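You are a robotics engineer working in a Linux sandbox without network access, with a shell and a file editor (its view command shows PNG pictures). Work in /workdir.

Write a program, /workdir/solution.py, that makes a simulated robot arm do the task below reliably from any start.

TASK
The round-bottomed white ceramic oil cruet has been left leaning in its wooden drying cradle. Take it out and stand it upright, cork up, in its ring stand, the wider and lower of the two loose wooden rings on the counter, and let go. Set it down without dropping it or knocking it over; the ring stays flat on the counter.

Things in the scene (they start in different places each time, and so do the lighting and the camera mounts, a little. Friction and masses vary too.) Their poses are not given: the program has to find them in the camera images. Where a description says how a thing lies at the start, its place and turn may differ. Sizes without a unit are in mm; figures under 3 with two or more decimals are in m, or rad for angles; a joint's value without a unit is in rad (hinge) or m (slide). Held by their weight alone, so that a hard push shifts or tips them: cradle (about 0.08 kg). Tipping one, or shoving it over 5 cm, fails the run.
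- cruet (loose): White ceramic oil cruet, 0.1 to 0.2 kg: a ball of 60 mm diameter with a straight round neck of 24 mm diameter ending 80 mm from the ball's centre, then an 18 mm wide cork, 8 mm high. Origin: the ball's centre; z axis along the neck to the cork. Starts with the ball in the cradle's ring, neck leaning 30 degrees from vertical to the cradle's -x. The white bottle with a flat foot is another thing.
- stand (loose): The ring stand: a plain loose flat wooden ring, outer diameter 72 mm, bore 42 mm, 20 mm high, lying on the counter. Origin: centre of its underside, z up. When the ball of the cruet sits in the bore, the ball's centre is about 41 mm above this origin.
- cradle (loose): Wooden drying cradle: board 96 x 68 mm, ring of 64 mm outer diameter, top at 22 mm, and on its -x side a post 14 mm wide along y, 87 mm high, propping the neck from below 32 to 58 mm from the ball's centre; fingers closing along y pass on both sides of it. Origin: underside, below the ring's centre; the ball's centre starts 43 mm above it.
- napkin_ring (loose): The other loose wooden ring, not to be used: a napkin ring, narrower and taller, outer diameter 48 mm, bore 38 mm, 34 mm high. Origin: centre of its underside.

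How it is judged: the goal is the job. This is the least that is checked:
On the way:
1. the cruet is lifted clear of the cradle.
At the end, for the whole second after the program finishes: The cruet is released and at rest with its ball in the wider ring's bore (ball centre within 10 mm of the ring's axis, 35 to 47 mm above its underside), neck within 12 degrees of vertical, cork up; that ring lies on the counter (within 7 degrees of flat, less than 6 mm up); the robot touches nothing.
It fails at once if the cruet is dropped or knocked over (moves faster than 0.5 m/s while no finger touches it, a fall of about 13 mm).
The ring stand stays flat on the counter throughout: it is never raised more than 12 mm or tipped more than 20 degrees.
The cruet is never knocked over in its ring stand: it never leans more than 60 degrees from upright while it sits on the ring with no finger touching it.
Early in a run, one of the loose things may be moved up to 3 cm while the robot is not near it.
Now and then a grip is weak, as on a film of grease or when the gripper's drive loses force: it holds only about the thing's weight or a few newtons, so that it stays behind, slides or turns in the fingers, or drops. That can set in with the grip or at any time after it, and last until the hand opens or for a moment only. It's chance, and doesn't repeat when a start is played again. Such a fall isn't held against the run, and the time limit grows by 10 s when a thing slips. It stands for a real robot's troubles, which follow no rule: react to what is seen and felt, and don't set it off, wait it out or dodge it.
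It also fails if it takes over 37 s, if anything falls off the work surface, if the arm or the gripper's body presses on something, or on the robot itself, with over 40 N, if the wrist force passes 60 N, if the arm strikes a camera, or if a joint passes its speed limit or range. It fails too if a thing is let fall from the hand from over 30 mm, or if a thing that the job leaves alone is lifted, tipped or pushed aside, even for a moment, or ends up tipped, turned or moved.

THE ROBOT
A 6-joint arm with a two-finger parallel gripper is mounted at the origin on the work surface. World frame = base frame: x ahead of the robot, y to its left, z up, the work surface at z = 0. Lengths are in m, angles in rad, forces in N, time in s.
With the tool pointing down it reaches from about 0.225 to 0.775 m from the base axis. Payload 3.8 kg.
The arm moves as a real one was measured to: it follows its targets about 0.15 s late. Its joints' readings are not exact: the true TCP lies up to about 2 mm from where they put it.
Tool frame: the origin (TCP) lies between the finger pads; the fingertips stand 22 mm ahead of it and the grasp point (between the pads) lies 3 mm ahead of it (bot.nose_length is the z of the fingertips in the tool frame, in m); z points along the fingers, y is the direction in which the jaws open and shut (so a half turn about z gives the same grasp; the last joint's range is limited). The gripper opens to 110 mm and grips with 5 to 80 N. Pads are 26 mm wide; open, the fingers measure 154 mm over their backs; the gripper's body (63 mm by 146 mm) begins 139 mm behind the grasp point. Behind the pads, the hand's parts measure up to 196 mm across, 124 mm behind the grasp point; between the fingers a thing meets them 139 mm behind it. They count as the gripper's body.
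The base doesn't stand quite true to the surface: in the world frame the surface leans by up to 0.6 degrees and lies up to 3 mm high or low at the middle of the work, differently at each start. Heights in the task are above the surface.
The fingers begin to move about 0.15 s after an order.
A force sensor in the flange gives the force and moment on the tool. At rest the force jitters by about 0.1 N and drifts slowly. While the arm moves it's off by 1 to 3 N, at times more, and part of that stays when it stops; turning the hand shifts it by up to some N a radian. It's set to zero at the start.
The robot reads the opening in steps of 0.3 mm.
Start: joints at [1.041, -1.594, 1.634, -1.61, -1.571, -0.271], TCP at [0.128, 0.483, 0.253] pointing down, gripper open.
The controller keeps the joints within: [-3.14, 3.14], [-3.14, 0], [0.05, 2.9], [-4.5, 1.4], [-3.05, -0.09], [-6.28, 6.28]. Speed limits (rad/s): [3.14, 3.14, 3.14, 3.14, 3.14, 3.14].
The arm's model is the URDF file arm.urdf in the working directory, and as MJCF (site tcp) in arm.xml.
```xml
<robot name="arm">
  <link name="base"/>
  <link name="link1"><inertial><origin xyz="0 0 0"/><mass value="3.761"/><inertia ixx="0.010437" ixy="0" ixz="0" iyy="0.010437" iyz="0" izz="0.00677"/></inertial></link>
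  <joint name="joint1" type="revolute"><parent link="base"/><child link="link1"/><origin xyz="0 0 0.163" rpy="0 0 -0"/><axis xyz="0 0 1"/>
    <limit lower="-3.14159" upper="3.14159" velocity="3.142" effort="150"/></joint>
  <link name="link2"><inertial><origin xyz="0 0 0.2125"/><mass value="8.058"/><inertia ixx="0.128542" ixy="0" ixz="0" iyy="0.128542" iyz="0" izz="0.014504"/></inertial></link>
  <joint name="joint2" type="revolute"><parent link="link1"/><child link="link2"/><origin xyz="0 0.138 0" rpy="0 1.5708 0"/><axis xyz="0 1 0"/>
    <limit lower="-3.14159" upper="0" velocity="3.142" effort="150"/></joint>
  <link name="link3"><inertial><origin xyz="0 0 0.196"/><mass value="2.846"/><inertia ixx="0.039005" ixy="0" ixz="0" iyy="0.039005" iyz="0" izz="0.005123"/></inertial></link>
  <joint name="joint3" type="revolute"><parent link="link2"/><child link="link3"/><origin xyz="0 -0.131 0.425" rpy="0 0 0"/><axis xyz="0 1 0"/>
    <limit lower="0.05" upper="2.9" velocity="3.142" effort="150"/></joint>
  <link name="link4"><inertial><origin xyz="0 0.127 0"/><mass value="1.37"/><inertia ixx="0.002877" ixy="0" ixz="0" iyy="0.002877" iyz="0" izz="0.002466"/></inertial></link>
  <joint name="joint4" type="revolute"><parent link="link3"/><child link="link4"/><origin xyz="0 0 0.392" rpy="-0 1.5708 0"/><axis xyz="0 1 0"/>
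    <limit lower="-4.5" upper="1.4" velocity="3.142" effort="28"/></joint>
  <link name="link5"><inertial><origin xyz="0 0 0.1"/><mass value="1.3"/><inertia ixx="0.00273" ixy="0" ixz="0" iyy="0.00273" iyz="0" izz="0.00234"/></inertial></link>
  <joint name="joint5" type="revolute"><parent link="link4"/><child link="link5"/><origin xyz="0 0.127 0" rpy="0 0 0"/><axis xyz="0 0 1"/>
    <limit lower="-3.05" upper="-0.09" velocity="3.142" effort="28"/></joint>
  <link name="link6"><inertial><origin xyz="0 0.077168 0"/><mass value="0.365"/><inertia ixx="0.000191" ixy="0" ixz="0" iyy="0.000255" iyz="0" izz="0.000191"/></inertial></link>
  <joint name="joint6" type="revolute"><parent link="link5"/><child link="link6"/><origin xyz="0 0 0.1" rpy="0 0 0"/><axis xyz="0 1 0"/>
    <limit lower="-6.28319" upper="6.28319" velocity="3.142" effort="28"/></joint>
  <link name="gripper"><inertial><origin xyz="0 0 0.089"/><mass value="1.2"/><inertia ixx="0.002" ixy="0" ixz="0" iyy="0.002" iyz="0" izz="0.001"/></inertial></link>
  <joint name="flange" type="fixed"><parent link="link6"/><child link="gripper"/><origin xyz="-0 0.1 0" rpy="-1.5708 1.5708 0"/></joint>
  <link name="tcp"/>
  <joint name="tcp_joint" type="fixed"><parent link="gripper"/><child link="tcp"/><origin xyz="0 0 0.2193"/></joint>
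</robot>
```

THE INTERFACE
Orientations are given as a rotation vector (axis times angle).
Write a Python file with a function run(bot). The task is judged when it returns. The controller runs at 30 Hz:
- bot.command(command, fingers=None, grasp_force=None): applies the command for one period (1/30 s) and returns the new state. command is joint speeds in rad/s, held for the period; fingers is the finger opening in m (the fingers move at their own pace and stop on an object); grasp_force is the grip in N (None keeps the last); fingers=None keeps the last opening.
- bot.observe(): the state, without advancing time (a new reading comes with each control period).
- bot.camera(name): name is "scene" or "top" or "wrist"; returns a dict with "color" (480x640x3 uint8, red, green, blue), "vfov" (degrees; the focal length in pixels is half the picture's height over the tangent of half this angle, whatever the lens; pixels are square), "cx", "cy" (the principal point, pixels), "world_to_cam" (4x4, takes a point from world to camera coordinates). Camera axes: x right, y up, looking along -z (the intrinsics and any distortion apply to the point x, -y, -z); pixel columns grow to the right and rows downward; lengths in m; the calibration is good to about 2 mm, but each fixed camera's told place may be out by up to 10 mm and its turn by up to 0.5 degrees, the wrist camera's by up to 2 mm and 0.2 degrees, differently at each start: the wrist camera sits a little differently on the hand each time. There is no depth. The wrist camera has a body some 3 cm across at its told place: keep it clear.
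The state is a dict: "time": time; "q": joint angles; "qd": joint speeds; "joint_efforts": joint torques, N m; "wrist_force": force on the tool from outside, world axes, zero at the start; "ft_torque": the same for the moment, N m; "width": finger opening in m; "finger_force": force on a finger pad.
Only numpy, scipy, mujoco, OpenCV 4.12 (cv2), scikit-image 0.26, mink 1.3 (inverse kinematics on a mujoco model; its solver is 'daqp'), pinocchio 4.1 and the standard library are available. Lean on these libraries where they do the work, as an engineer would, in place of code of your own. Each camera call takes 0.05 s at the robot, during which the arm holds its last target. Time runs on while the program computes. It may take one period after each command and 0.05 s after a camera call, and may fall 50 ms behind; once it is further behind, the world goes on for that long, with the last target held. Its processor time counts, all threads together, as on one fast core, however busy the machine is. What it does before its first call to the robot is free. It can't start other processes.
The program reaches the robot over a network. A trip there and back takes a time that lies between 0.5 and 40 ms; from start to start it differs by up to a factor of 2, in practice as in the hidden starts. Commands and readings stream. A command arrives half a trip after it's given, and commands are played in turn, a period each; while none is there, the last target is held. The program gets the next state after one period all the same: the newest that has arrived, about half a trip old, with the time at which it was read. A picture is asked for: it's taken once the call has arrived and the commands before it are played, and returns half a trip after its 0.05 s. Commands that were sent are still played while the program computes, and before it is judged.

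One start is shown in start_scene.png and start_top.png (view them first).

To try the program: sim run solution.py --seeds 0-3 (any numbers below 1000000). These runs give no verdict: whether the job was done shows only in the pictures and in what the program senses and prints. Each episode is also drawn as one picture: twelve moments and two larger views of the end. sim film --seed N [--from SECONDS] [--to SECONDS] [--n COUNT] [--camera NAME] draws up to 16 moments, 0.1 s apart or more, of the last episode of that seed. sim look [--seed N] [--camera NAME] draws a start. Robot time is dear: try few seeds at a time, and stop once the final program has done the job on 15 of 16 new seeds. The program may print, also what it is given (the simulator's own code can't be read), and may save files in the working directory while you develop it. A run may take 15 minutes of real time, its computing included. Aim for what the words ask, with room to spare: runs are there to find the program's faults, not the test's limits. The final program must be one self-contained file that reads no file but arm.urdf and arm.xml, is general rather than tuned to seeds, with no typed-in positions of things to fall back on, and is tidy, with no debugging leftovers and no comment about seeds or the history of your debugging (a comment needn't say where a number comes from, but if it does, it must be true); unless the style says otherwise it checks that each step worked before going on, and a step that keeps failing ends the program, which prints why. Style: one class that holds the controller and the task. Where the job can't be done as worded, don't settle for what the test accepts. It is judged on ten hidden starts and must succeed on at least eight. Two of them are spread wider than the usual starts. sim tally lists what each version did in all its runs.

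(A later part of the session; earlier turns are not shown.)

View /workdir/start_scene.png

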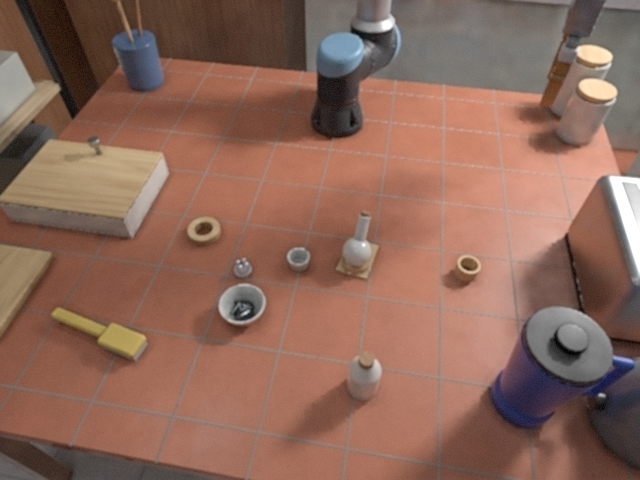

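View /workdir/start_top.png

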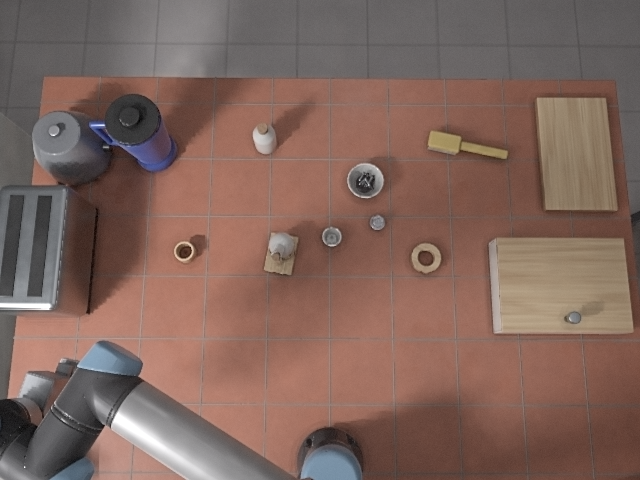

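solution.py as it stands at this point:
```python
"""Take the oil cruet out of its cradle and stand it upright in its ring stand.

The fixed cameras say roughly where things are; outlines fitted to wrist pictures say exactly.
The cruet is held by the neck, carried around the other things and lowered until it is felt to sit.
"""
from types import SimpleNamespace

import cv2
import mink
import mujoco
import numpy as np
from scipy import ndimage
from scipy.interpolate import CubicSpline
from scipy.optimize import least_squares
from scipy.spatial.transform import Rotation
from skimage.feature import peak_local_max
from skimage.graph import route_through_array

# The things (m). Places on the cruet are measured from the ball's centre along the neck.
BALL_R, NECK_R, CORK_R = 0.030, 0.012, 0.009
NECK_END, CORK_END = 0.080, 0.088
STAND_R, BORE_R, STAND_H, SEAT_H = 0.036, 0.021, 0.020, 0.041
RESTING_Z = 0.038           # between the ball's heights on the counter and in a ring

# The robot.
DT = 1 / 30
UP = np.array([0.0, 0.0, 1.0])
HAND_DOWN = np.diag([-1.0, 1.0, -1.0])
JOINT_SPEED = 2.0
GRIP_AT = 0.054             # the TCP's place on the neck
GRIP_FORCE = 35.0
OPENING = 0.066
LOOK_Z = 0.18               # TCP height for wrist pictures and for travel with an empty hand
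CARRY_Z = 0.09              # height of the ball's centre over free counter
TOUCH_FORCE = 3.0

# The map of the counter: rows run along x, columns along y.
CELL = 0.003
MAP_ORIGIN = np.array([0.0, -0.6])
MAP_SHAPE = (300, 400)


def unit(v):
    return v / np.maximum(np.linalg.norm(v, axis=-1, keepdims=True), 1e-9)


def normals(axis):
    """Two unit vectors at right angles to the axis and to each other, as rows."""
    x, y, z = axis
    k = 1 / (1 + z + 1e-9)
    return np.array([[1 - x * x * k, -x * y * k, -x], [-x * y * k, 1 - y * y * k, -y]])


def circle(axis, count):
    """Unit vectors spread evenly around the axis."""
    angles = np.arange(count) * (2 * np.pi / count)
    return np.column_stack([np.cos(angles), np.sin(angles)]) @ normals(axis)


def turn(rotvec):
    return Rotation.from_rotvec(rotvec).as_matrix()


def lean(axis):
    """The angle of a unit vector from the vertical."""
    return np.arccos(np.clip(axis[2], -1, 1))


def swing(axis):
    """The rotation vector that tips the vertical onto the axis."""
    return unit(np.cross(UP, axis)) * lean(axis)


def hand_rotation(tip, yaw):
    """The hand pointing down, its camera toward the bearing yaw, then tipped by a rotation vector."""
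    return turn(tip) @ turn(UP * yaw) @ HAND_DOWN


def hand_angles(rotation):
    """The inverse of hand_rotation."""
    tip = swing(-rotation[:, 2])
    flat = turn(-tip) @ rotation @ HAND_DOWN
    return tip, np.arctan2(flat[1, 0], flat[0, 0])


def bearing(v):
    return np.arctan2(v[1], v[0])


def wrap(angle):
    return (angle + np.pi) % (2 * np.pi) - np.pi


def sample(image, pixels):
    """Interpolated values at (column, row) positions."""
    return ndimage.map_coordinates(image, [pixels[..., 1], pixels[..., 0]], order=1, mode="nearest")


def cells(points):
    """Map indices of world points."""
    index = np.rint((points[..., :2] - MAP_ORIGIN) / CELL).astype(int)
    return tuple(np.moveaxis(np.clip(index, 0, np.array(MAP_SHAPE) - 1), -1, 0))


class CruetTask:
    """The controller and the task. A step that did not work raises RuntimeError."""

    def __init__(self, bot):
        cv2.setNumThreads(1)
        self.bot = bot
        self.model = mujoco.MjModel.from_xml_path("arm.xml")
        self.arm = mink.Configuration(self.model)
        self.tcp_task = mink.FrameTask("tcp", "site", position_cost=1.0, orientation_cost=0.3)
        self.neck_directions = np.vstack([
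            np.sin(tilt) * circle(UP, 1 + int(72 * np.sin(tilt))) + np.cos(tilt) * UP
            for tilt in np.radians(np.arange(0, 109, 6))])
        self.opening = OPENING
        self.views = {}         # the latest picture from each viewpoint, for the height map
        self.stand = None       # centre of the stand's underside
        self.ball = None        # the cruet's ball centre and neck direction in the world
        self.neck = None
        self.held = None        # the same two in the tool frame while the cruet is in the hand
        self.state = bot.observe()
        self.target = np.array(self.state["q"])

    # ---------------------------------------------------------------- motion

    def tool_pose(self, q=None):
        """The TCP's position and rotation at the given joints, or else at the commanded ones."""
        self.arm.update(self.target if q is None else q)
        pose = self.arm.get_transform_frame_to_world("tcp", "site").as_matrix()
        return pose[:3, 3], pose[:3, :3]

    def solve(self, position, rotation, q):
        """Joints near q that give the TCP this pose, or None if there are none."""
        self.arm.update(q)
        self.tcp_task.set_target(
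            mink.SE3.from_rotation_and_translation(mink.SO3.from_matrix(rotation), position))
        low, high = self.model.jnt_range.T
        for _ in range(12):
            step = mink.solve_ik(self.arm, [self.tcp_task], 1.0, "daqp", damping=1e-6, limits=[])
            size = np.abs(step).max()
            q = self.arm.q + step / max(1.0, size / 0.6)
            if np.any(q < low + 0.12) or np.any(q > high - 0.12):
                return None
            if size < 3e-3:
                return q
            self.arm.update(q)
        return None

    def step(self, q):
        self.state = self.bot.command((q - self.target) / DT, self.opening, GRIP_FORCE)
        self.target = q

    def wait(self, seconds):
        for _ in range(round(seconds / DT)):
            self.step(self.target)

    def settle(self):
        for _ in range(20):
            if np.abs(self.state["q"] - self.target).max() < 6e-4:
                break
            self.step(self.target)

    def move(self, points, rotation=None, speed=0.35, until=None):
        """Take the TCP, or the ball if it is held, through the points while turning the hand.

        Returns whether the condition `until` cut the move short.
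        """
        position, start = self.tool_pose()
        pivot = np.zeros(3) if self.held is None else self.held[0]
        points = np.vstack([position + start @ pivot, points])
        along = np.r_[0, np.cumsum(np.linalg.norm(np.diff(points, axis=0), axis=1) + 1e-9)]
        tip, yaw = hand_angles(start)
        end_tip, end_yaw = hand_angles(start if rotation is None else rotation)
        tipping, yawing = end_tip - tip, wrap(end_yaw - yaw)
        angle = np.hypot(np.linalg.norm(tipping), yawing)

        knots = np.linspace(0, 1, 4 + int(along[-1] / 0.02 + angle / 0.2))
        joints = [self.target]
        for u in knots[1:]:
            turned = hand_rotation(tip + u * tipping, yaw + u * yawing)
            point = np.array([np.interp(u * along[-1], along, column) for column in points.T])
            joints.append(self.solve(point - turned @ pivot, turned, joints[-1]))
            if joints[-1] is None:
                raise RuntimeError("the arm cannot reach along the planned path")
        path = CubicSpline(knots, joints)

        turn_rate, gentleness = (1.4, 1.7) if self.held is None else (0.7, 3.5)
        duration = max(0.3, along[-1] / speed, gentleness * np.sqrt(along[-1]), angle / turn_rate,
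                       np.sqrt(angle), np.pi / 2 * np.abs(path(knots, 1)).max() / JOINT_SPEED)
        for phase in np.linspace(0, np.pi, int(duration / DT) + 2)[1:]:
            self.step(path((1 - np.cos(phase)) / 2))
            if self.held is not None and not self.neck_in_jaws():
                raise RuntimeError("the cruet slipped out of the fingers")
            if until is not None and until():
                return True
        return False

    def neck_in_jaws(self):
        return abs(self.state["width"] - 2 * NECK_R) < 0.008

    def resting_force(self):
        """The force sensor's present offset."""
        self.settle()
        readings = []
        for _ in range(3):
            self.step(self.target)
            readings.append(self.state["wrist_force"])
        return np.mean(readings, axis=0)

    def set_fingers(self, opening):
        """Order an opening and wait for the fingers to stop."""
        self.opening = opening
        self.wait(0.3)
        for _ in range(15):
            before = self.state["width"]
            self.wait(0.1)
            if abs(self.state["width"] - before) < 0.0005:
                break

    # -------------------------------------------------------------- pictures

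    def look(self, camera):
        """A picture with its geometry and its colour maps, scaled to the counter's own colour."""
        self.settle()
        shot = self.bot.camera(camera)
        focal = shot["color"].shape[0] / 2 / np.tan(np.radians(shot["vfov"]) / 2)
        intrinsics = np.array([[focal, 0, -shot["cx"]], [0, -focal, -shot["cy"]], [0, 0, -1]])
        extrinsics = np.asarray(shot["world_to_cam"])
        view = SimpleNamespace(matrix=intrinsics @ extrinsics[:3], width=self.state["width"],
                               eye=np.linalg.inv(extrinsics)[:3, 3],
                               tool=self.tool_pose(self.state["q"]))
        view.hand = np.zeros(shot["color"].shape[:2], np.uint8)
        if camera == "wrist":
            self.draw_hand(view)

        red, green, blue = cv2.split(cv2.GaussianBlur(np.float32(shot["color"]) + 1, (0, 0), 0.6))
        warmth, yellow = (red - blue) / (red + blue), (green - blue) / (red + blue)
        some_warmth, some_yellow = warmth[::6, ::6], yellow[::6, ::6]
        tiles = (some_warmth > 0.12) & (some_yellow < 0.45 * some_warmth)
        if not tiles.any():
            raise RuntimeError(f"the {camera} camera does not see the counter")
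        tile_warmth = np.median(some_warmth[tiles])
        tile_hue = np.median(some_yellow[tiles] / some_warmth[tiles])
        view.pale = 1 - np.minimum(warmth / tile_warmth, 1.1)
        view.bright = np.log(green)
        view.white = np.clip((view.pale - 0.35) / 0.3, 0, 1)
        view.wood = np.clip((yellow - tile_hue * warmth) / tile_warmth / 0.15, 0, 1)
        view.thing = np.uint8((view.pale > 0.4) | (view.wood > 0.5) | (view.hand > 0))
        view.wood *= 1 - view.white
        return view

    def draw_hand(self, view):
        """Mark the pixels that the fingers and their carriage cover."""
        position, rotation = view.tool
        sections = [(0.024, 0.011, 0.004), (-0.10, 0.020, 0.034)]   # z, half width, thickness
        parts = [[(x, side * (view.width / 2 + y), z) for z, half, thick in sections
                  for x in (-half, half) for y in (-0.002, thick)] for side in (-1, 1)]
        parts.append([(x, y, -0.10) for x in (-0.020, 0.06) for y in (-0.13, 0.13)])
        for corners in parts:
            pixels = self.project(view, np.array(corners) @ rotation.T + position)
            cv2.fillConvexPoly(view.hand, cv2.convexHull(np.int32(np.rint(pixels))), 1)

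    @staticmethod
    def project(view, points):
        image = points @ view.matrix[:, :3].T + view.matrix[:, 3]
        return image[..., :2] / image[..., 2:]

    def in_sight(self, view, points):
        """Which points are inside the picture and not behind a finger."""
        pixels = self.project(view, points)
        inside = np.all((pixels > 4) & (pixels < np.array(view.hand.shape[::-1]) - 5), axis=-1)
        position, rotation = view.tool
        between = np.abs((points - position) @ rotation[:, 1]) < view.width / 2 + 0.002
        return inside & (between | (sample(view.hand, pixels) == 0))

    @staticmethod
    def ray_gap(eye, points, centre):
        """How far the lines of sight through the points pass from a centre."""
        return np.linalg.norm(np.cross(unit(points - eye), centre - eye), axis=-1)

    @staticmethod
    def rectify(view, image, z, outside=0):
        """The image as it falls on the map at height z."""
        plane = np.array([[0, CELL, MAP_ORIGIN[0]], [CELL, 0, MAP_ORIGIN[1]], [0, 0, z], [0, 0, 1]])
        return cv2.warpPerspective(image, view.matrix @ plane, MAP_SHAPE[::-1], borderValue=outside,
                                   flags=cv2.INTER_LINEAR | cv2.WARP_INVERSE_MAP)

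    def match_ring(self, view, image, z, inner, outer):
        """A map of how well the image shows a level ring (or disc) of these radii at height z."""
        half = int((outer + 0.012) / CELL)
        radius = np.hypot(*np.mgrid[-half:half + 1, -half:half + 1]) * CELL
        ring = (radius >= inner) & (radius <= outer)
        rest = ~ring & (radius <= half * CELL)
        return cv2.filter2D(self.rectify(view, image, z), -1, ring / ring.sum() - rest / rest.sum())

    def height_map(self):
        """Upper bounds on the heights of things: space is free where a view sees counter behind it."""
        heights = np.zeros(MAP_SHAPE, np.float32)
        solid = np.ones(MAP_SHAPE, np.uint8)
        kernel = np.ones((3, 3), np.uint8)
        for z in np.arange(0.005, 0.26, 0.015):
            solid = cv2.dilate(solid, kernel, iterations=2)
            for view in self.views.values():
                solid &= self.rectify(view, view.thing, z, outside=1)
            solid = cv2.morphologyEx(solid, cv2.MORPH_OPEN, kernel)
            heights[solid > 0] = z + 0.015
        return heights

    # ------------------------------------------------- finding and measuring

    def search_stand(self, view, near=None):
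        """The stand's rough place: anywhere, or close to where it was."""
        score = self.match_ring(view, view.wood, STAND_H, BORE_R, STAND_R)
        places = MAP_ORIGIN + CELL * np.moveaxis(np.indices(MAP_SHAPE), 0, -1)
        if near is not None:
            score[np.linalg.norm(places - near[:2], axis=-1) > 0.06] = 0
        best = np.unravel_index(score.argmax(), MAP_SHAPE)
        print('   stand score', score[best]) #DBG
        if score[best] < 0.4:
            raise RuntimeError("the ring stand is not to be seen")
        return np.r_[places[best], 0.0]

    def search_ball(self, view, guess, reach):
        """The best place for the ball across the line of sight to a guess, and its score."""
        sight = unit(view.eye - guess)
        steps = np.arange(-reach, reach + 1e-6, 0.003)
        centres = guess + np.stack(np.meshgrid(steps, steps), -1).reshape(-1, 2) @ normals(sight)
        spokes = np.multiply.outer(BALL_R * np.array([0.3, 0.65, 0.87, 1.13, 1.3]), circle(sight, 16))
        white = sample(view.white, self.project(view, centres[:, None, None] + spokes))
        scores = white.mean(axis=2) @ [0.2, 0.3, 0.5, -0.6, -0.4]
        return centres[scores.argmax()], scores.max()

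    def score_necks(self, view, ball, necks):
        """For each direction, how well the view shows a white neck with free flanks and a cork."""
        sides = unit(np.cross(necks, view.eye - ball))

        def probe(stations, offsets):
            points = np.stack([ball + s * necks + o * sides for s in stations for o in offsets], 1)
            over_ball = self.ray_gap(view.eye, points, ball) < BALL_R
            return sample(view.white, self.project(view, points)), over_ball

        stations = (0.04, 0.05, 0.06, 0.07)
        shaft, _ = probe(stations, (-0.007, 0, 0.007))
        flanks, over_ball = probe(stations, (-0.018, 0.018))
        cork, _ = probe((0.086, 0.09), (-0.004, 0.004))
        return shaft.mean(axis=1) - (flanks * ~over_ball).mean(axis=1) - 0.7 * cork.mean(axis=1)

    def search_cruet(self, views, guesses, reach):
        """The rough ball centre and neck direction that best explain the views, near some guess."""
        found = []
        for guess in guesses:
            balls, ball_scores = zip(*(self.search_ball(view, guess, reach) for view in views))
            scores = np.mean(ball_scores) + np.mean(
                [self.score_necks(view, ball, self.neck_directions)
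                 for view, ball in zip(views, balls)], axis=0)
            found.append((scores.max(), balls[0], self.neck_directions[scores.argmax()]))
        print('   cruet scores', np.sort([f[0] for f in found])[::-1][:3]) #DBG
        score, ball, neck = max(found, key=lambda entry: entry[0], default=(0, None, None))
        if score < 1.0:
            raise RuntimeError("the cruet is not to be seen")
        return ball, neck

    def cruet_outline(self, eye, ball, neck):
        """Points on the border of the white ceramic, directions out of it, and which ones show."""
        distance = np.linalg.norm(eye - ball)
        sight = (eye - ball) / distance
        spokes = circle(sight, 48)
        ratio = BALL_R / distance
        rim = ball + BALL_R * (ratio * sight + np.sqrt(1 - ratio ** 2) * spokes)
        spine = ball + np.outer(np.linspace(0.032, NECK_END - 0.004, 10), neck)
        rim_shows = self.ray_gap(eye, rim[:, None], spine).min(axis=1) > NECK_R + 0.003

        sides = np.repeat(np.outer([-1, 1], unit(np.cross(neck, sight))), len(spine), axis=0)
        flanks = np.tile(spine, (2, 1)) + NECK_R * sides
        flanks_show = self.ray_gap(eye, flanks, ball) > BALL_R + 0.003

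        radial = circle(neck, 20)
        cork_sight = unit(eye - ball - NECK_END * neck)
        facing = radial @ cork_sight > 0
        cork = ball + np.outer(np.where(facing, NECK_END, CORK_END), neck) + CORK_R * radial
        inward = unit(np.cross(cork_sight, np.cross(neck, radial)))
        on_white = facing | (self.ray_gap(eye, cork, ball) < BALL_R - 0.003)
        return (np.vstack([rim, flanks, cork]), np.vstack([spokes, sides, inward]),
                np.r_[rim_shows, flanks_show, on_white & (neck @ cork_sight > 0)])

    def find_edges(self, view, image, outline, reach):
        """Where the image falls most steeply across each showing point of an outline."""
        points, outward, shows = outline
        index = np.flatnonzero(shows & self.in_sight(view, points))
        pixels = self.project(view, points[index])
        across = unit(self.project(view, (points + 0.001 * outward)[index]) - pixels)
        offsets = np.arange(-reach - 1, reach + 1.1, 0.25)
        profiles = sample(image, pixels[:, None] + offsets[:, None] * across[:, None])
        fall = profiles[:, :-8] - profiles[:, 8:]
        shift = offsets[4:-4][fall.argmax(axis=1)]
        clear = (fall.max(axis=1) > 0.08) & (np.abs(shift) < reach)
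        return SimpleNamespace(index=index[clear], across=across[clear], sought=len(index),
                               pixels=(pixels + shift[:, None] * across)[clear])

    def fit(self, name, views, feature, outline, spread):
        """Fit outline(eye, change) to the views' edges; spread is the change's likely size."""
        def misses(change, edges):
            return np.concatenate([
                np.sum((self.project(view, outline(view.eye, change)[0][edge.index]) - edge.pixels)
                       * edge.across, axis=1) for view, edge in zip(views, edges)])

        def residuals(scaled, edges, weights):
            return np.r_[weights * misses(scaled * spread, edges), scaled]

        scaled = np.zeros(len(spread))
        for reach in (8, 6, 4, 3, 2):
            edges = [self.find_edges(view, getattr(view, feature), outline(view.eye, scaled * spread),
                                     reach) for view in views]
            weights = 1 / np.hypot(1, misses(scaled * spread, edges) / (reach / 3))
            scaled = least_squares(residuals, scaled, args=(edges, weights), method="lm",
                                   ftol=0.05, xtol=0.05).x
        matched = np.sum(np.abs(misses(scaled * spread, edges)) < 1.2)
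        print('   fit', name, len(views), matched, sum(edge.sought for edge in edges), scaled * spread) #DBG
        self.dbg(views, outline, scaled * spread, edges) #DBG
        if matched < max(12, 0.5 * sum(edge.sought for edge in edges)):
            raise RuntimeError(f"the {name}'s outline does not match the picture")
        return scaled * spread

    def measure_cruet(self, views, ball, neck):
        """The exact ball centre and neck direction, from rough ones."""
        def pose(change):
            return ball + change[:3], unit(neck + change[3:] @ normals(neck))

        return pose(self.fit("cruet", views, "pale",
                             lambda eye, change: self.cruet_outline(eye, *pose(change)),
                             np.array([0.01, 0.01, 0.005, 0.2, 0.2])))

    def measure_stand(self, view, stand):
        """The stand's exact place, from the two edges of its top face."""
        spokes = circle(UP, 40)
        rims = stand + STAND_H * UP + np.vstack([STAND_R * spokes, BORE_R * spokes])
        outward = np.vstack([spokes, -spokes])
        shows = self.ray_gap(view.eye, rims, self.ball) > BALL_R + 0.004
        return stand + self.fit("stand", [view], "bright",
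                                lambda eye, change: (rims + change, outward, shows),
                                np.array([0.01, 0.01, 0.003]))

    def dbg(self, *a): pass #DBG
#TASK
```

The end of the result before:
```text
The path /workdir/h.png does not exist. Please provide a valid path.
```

```bash
cd /workdir; python - <<'E'
s=open('solution.py').read()
s=s.replace("view.white = np.clip((view.pale - 0.35) / 0.3, 0, 1)","view.white = np.clip((view.pale - 0.4) / 0.25, 0, 1)")
s=s.replace("view.wood *= 1 - view.white","view.wood *= view.pale < 0.7")
s=s.replace('''args=(edges, weights), method="lm",
                                   ftol=0.05, xtol=0.05).x''','''args=(edges, weights), method="dogbox",
                                   x_scale=10.0, max_nfev=2).x''')
s=s.replace('''        def residuals(scaled, edges, weights):
            return np.r_[weights * misses(scaled * spread, edges), scaled]

        scaled = np.zeros(len(spread))''','''        def residuals(step, change, edges, weights):
            return np.r_[weights * misses(change + step, edges), (change + step) / spread]

        change = np.zeros(len(spread))''')
s=s.replace('''outline(view.eye, scaled * spread),
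                                     reach) for view in views]''','''outline(view.eye, change), reach)
                     for view in views]''')
s=s.replace('''scaled = least_squares(residuals, scaled, args=(edges, weights), method="dogbox",
                                   x_scale=10.0, max_nfev=2).x''','''change += least_squares(residuals, np.zeros_like(change), max_nfev=2,
                                    args=(change, edges, weights)).x''')
s=s.replace("scaled * spread","change")
s=s.replace('''        cork, _ = probe((0.086, 0.09), (-0.004, 0.004))
''','''        cork = (ball + 0.086 * necks)[:, None] + 0.005 * circle(unit(view.eye - ball), 6)
        cork = sample(view.white, self.project(view, cork))
''')
s=s.replace("stations = (0.04, 0.05, 0.06, 0.07)\n        shaft, _ = probe(stations, (-0.007, 0, 0.007))","X")
a=s.index("        sides = unit(np.cross(necks, view.eye - ball))"); b=s.index("    def search_cruet")
s=s[:a]+'''        sight = unit(view.eye - ball)
        sides = unit(np.cross(necks, sight))
        corks = (ball + (CORK_END - 0.002) * necks)[:, None]

        def along(offsets):
            return np.stack([ball + station * necks + offset * sides
                             for station in (0.04, 0.05, 0.06, 0.07) for offset in offsets], axis=1)

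        def whiteness(points, counts):
            white = sample(view.white, self.project(view, points))
            return np.where(counts, white, 0.5).mean(axis=1)

        shaft, flanks = along((-0.007, 0, 0.007)), along((-0.018, 0.018))
        return (whiteness(shaft, self.ray_gap(view.eye, shaft, corks) > CORK_R)
                - whiteness(flanks, self.ray_gap(view.eye, flanks, ball) > BALL_R)
                - whiteness(corks + 0.005 * circle(sight, 6), True))

'''+s[b:]
s=s.replace('''        def whiteness(points, counts):
            white = sample(view.white, self.project(view, points))
            return np.where(counts, white, 0.5).mean(axis=1)
''','''        def mismatch(points, white):
            return np.abs(sample(view.white, self.project(view, points)) - white).mean(axis=1)
''').replace('''        return (whiteness(shaft, self.ray_gap(view.eye, shaft, corks) > CORK_R)
                - whiteness(flanks, self.ray_gap(view.eye, flanks, ball) > BALL_R)
                - whiteness(corks + 0.005 * circle(sight, 6), True))''','''        return (1 - mismatch(shaft, self.ray_gap(view.eye, shaft, corks) > CORK_R)
                - mismatch(flanks, self.ray_gap(view.eye, flanks, ball) < BALL_R)
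                - mismatch(corks + 0.005 * circle(sight, 6), 0))''')
open('solution.py','w').write(s)
E
sed -i 's/,.024)/,.033)/' off.py; python off.py
```

View /workdir/m.png

View /workdir/h.png

```text
   stand score 0.54399157
   cruet scores [1.674  1.1139 0.963 ]
data/survey_1799188155.227.pkl look 0.00415915999999994 search 0.06647829000000005 [0.582 0.003 0.   ] [ 0.5491 -0.2911  0.0373] [-0.4698  0.171   0.866 ]
   cruet scores [1.7529]
   fit cruet 1 52 55 [ 0.0005 -0.0016  0.0028  0.0153  0.0568]
[ 0.5318 -0.2931  0.0387] [ 30.4558 153.371 ]
   cruet scores [1.313]
   fit cruet 1 45 52 [-0.005   0.0012  0.0021  0.0235  0.0498]
[ 0.5329 -0.2937  0.0364] [ 29.8602 153.6856]
   fit cruet 2 99 107 [-0.0013  0.0009  0.0028 -0.0031  0.0056]
ALL [ 0.5316 -0.2928  0.0391] [ 30.1611 153.2715] 0.04959460999999998
   stand score 0.82349074
   fit stand 1 72 80 [ 0.0009  0.0013 -0.0046]
stand [ 0.5859  0.0163 -0.0046]
   stand score 0.75168544
   fit stand 1 80 80 [ 0.0029  0.0062 -0.006 ]
stand [ 0.5849  0.0182 -0.006 ]
   stand score 0.67249095
   fit stand 1 77 80 [ 0.0065  0.0046 -0.0051]
stand [ 0.5855  0.0166 -0.0051]
   stand score 0.67141986
   fit stand 1 76 80 [ 0.0051 -0.0029 -0.0044]
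stand [ 0.5871  0.0151 -0.0044]
hm 0.04318672000000001
   stand score 0.48235074
   cruet scores [1.6716 1.1646 1.12  ]
data/survey_1799188155.262.pkl look 0.00798268000000002 search 0.08832447999999982 [0.63  0.105 0.   ] [ 0.549 -0.027  0.038] [-0.5737 -0.1278  0.809 ]
   cruet scores [1.7884]
   fit cruet 1 47 57 [ 0.0017 -0.0008  0.0022 -0.039   0.0203]
[ 0.5448 -0.0189  0.0389] [  31.7506 -163.5269]
   cruet scores [1.5694]
   fit cruet 1 53 57 [-0.0001 -0.0026 -0.0008 -0.0298  0.0338]
[ 0.5426 -0.0184  0.041 ] [  31.0238 -164.6614]
   cruet scores [1.3787]
   fit cruet 1 50 65 [ 0.002   0.001  -0.0017 -0.0245  0.0157]
[ 0.5451 -0.0169  0.0358] [  31.0382 -162.5687]
   cruet scores [1.6677]
   fit cruet 1 55 59 [-0.0027 -0.0021  0.002  -0.0231  0.0109]
[ 0.547  -0.0207  0.037 ] [  31.044  -162.0121]
   fit cruet 4 159 235 [-0.0033  0.0017  0.0049 -0.0029  0.0134]
ALL [ 0.5436 -0.019   0.0419] [  30.9711 -163.5349] 0.09307595999999996
   stand score 0.533838
   fit stand 1 80 80 [ 0.0063  0.0071 -0.0038]
stand [ 0.6483  0.1121 -0.0038]
   stand score 0.5770038
   fit stand 1 76 80 [ 0.0052  0.0027 -0.0035]
stand [ 0.6502  0.1107 -0.0035]
hm 0.044115450000000056
   stand score 0.57184994
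   cruet scores [1.6421 1.1617 1.1568]
data/survey_1799188155.729.pkl look 0.009370749999999983 search 0.07759992999999987 [0.585 0.264 0.   ] [0.429 0.093 0.038] [-0.383  -0.3214  0.866 ]
   cruet scores [1.7521]
   fit cruet 1 55 66 [-0.0011  0.0003 -0.0004  0.0281 -0.0184]
[0.434  0.0788 0.0412] [  29.4966 -136.2549]
   cruet scores [1.7499]
   fit cruet 1 51 61 [-0.0006  0.      0.0043  0.0212 -0.0198]
[0.431  0.0815 0.0386] [  29.8414 -136.6849]
   cruet scores [1.6815]
   fit cruet 1 47 61 [-0.0017 -0.0059  0.0065  0.0198 -0.0118]
[0.4299 0.0824 0.0405] [  29.5895 -137.4751]
   cruet scores [1.4316]
   fit cruet 1 35 49 [-0.0034 -0.0033  0.005  -0.0161 -0.0158]
[0.4318 0.0818 0.0391] [  31.2882 -139.8085]
   cruet scores [1.7551]
   fit cruet 1 39 48 [-0.0017 -0.0019  0.0027  0.0194 -0.0235]
[0.4332 0.0792 0.0424] [  30.0608 -136.515 ]
   fit cruet 5 161 285 [-0.0006  0.      0.0019  0.0058  0.0095]
ALL [0.4326 0.0792 0.0443] [  29.444  -136.8509] 0.11487563000000023
   stand score 0.56918126
   fit stand 1 23 62 [ 0.004   0.0048 -0.0009]
Traceback (most recent call last):
  File "/workdir/off.py", line 35, in <module>
    if t.in_sight(v,st+.04*circle(UP,8)).all(): print('stand',t.measure_stand(v,t.search_stand(v,st)))
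                                                              ~~~~~~~~~~~~~~~^^^^^^^^^^^^^^^^^^^^^^^^
  File "/workdir/solution.py", line 444, in measure_stand
    return stand + self.fit("stand", [view], "bright",
                   ~~~~~~~~^^^^^^^^^^^^^^^^^^^^^^^^^^^
  File "/workdir/solution.py", line 426, in fit
    raise RuntimeError(f"the {name}'s outline does not match the picture")
RuntimeError: the stand's outline does not match the picture
```

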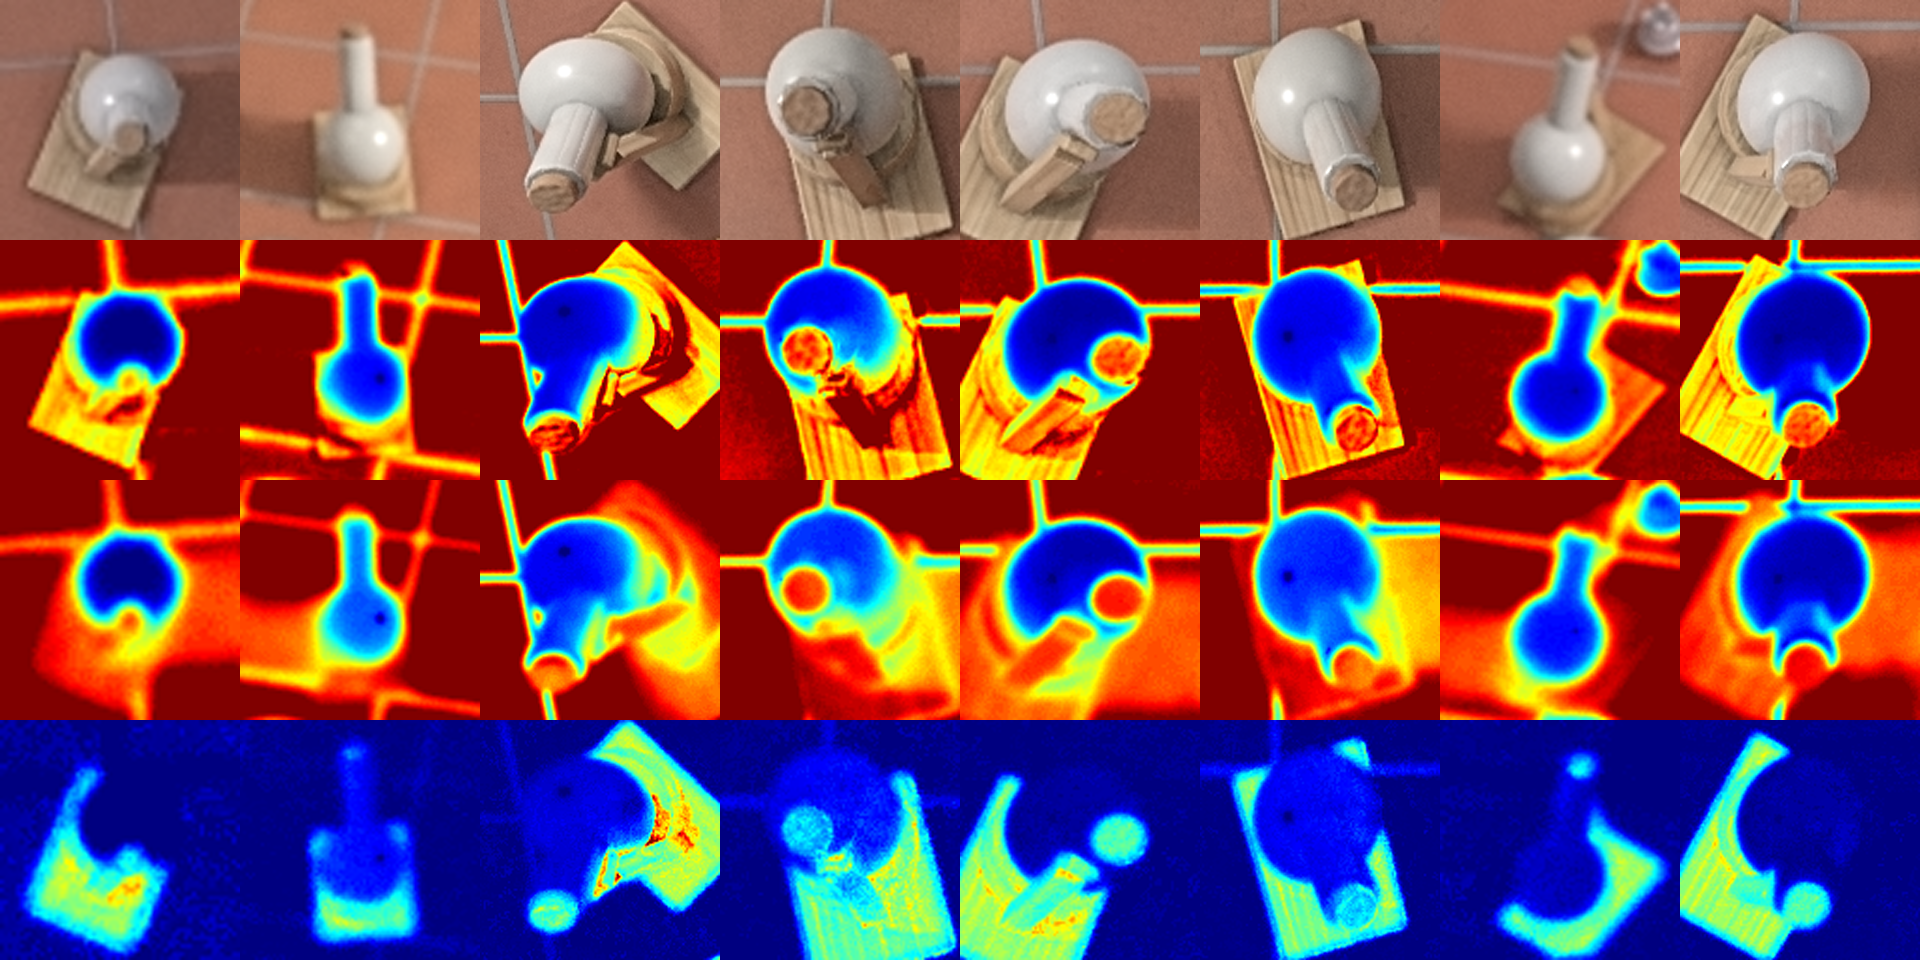

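```text
The path /workdir/h.png does not exist. Please provide a valid path.
```

```bash
cd /workdir; python - <<'E'
s=open('off.py').read()
s=s.replace(": print('stand',t.measure_stand(v,t.search_stand(v,st)))",""":
            try: print('stand',t.measure_stand(v,t.search_stand(v,st)))
            except RuntimeError as e: print(e)""")
open('off.py','w').write(s)
E
python off.py | tail -42
```

View /workdir/m.png

View /workdir/h.png

```text
   cruet scores [1.4316]
   fit cruet 1 35 49 [-0.0034 -0.0033  0.005  -0.0161 -0.0158]
[0.4318 0.0818 0.0391] [  31.2882 -139.8085]
   cruet scores [1.7551]
   fit cruet 1 39 48 [-0.0017 -0.0019  0.0027  0.0194 -0.0235]
[0.4332 0.0792 0.0424] [  30.0608 -136.515 ]
   fit cruet 5 161 285 [-0.0006  0.      0.0019  0.0058  0.0095]
ALL [0.4326 0.0792 0.0443] [  29.444  -136.8509] 0.11685037999999981
   stand score 0.56918126
   fit stand 1 23 62 [ 0.004   0.0048 -0.0009]
the stand's outline does not match the picture
   stand score 0.6467037
   fit stand 1 80 80 [ 0.0098  0.0039 -0.0072]
stand [ 0.6188  0.2439 -0.0072]
hm 0.045125740000000025
   stand score 0.54121
   cruet scores [1.5324 1.1699 1.04  ]
data/survey_1799188156.020.pkl look 0.007800889999999949 search 0.08702431000000033 [0.525 0.063 0.   ] [ 0.669 -0.147  0.038] [-0.549  0.21   0.809]
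   cruet scores [1.4331]
   fit cruet 1 40 48 [-0.0022 -0.0026 -0.0006  0.0273  0.0274]
[ 0.6738 -0.1434  0.0429] [ 29.1313 155.8712]
   cruet scores [1.5998]
   fit cruet 1 45 52 [-0.0022 -0.0021  0.0008  0.0162  0.0194]
[ 0.677  -0.1446  0.0441] [ 29.5351 157.2382]
   fit cruet 2 65 101 [-0.0025  0.0017  0.0021 -0.0108  0.0026]
ALL [ 0.6745 -0.1429  0.0462] [ 30.1633 157.4369] 0.04803320000000033
   stand score 0.69926274
   fit stand 1 74 80 [ 0.0022 -0.0001 -0.0029]
stand [ 0.5362  0.0689 -0.0029]
   stand score 0.7709762
   fit stand 1 78 80 [-0.0003  0.0018 -0.0041]
stand [ 0.5517  0.0618 -0.0041]
   stand score 0.7047165
   fit stand 1 80 80 [ 0.001   0.0072 -0.0047]
stand [ 0.55    0.0642 -0.0047]
   stand score 0.64522135
   fit stand 1 78 80 [ 0.0035  0.0058 -0.0048]
stand [ 0.5525  0.0628 -0.0048]
   stand score 0.65659523
   fit stand 1 75 80 [ 0.0054 -0.0001 -0.0031]
stand [ 0.5544  0.0599 -0.0031]
hm 0.045275419999999844
```

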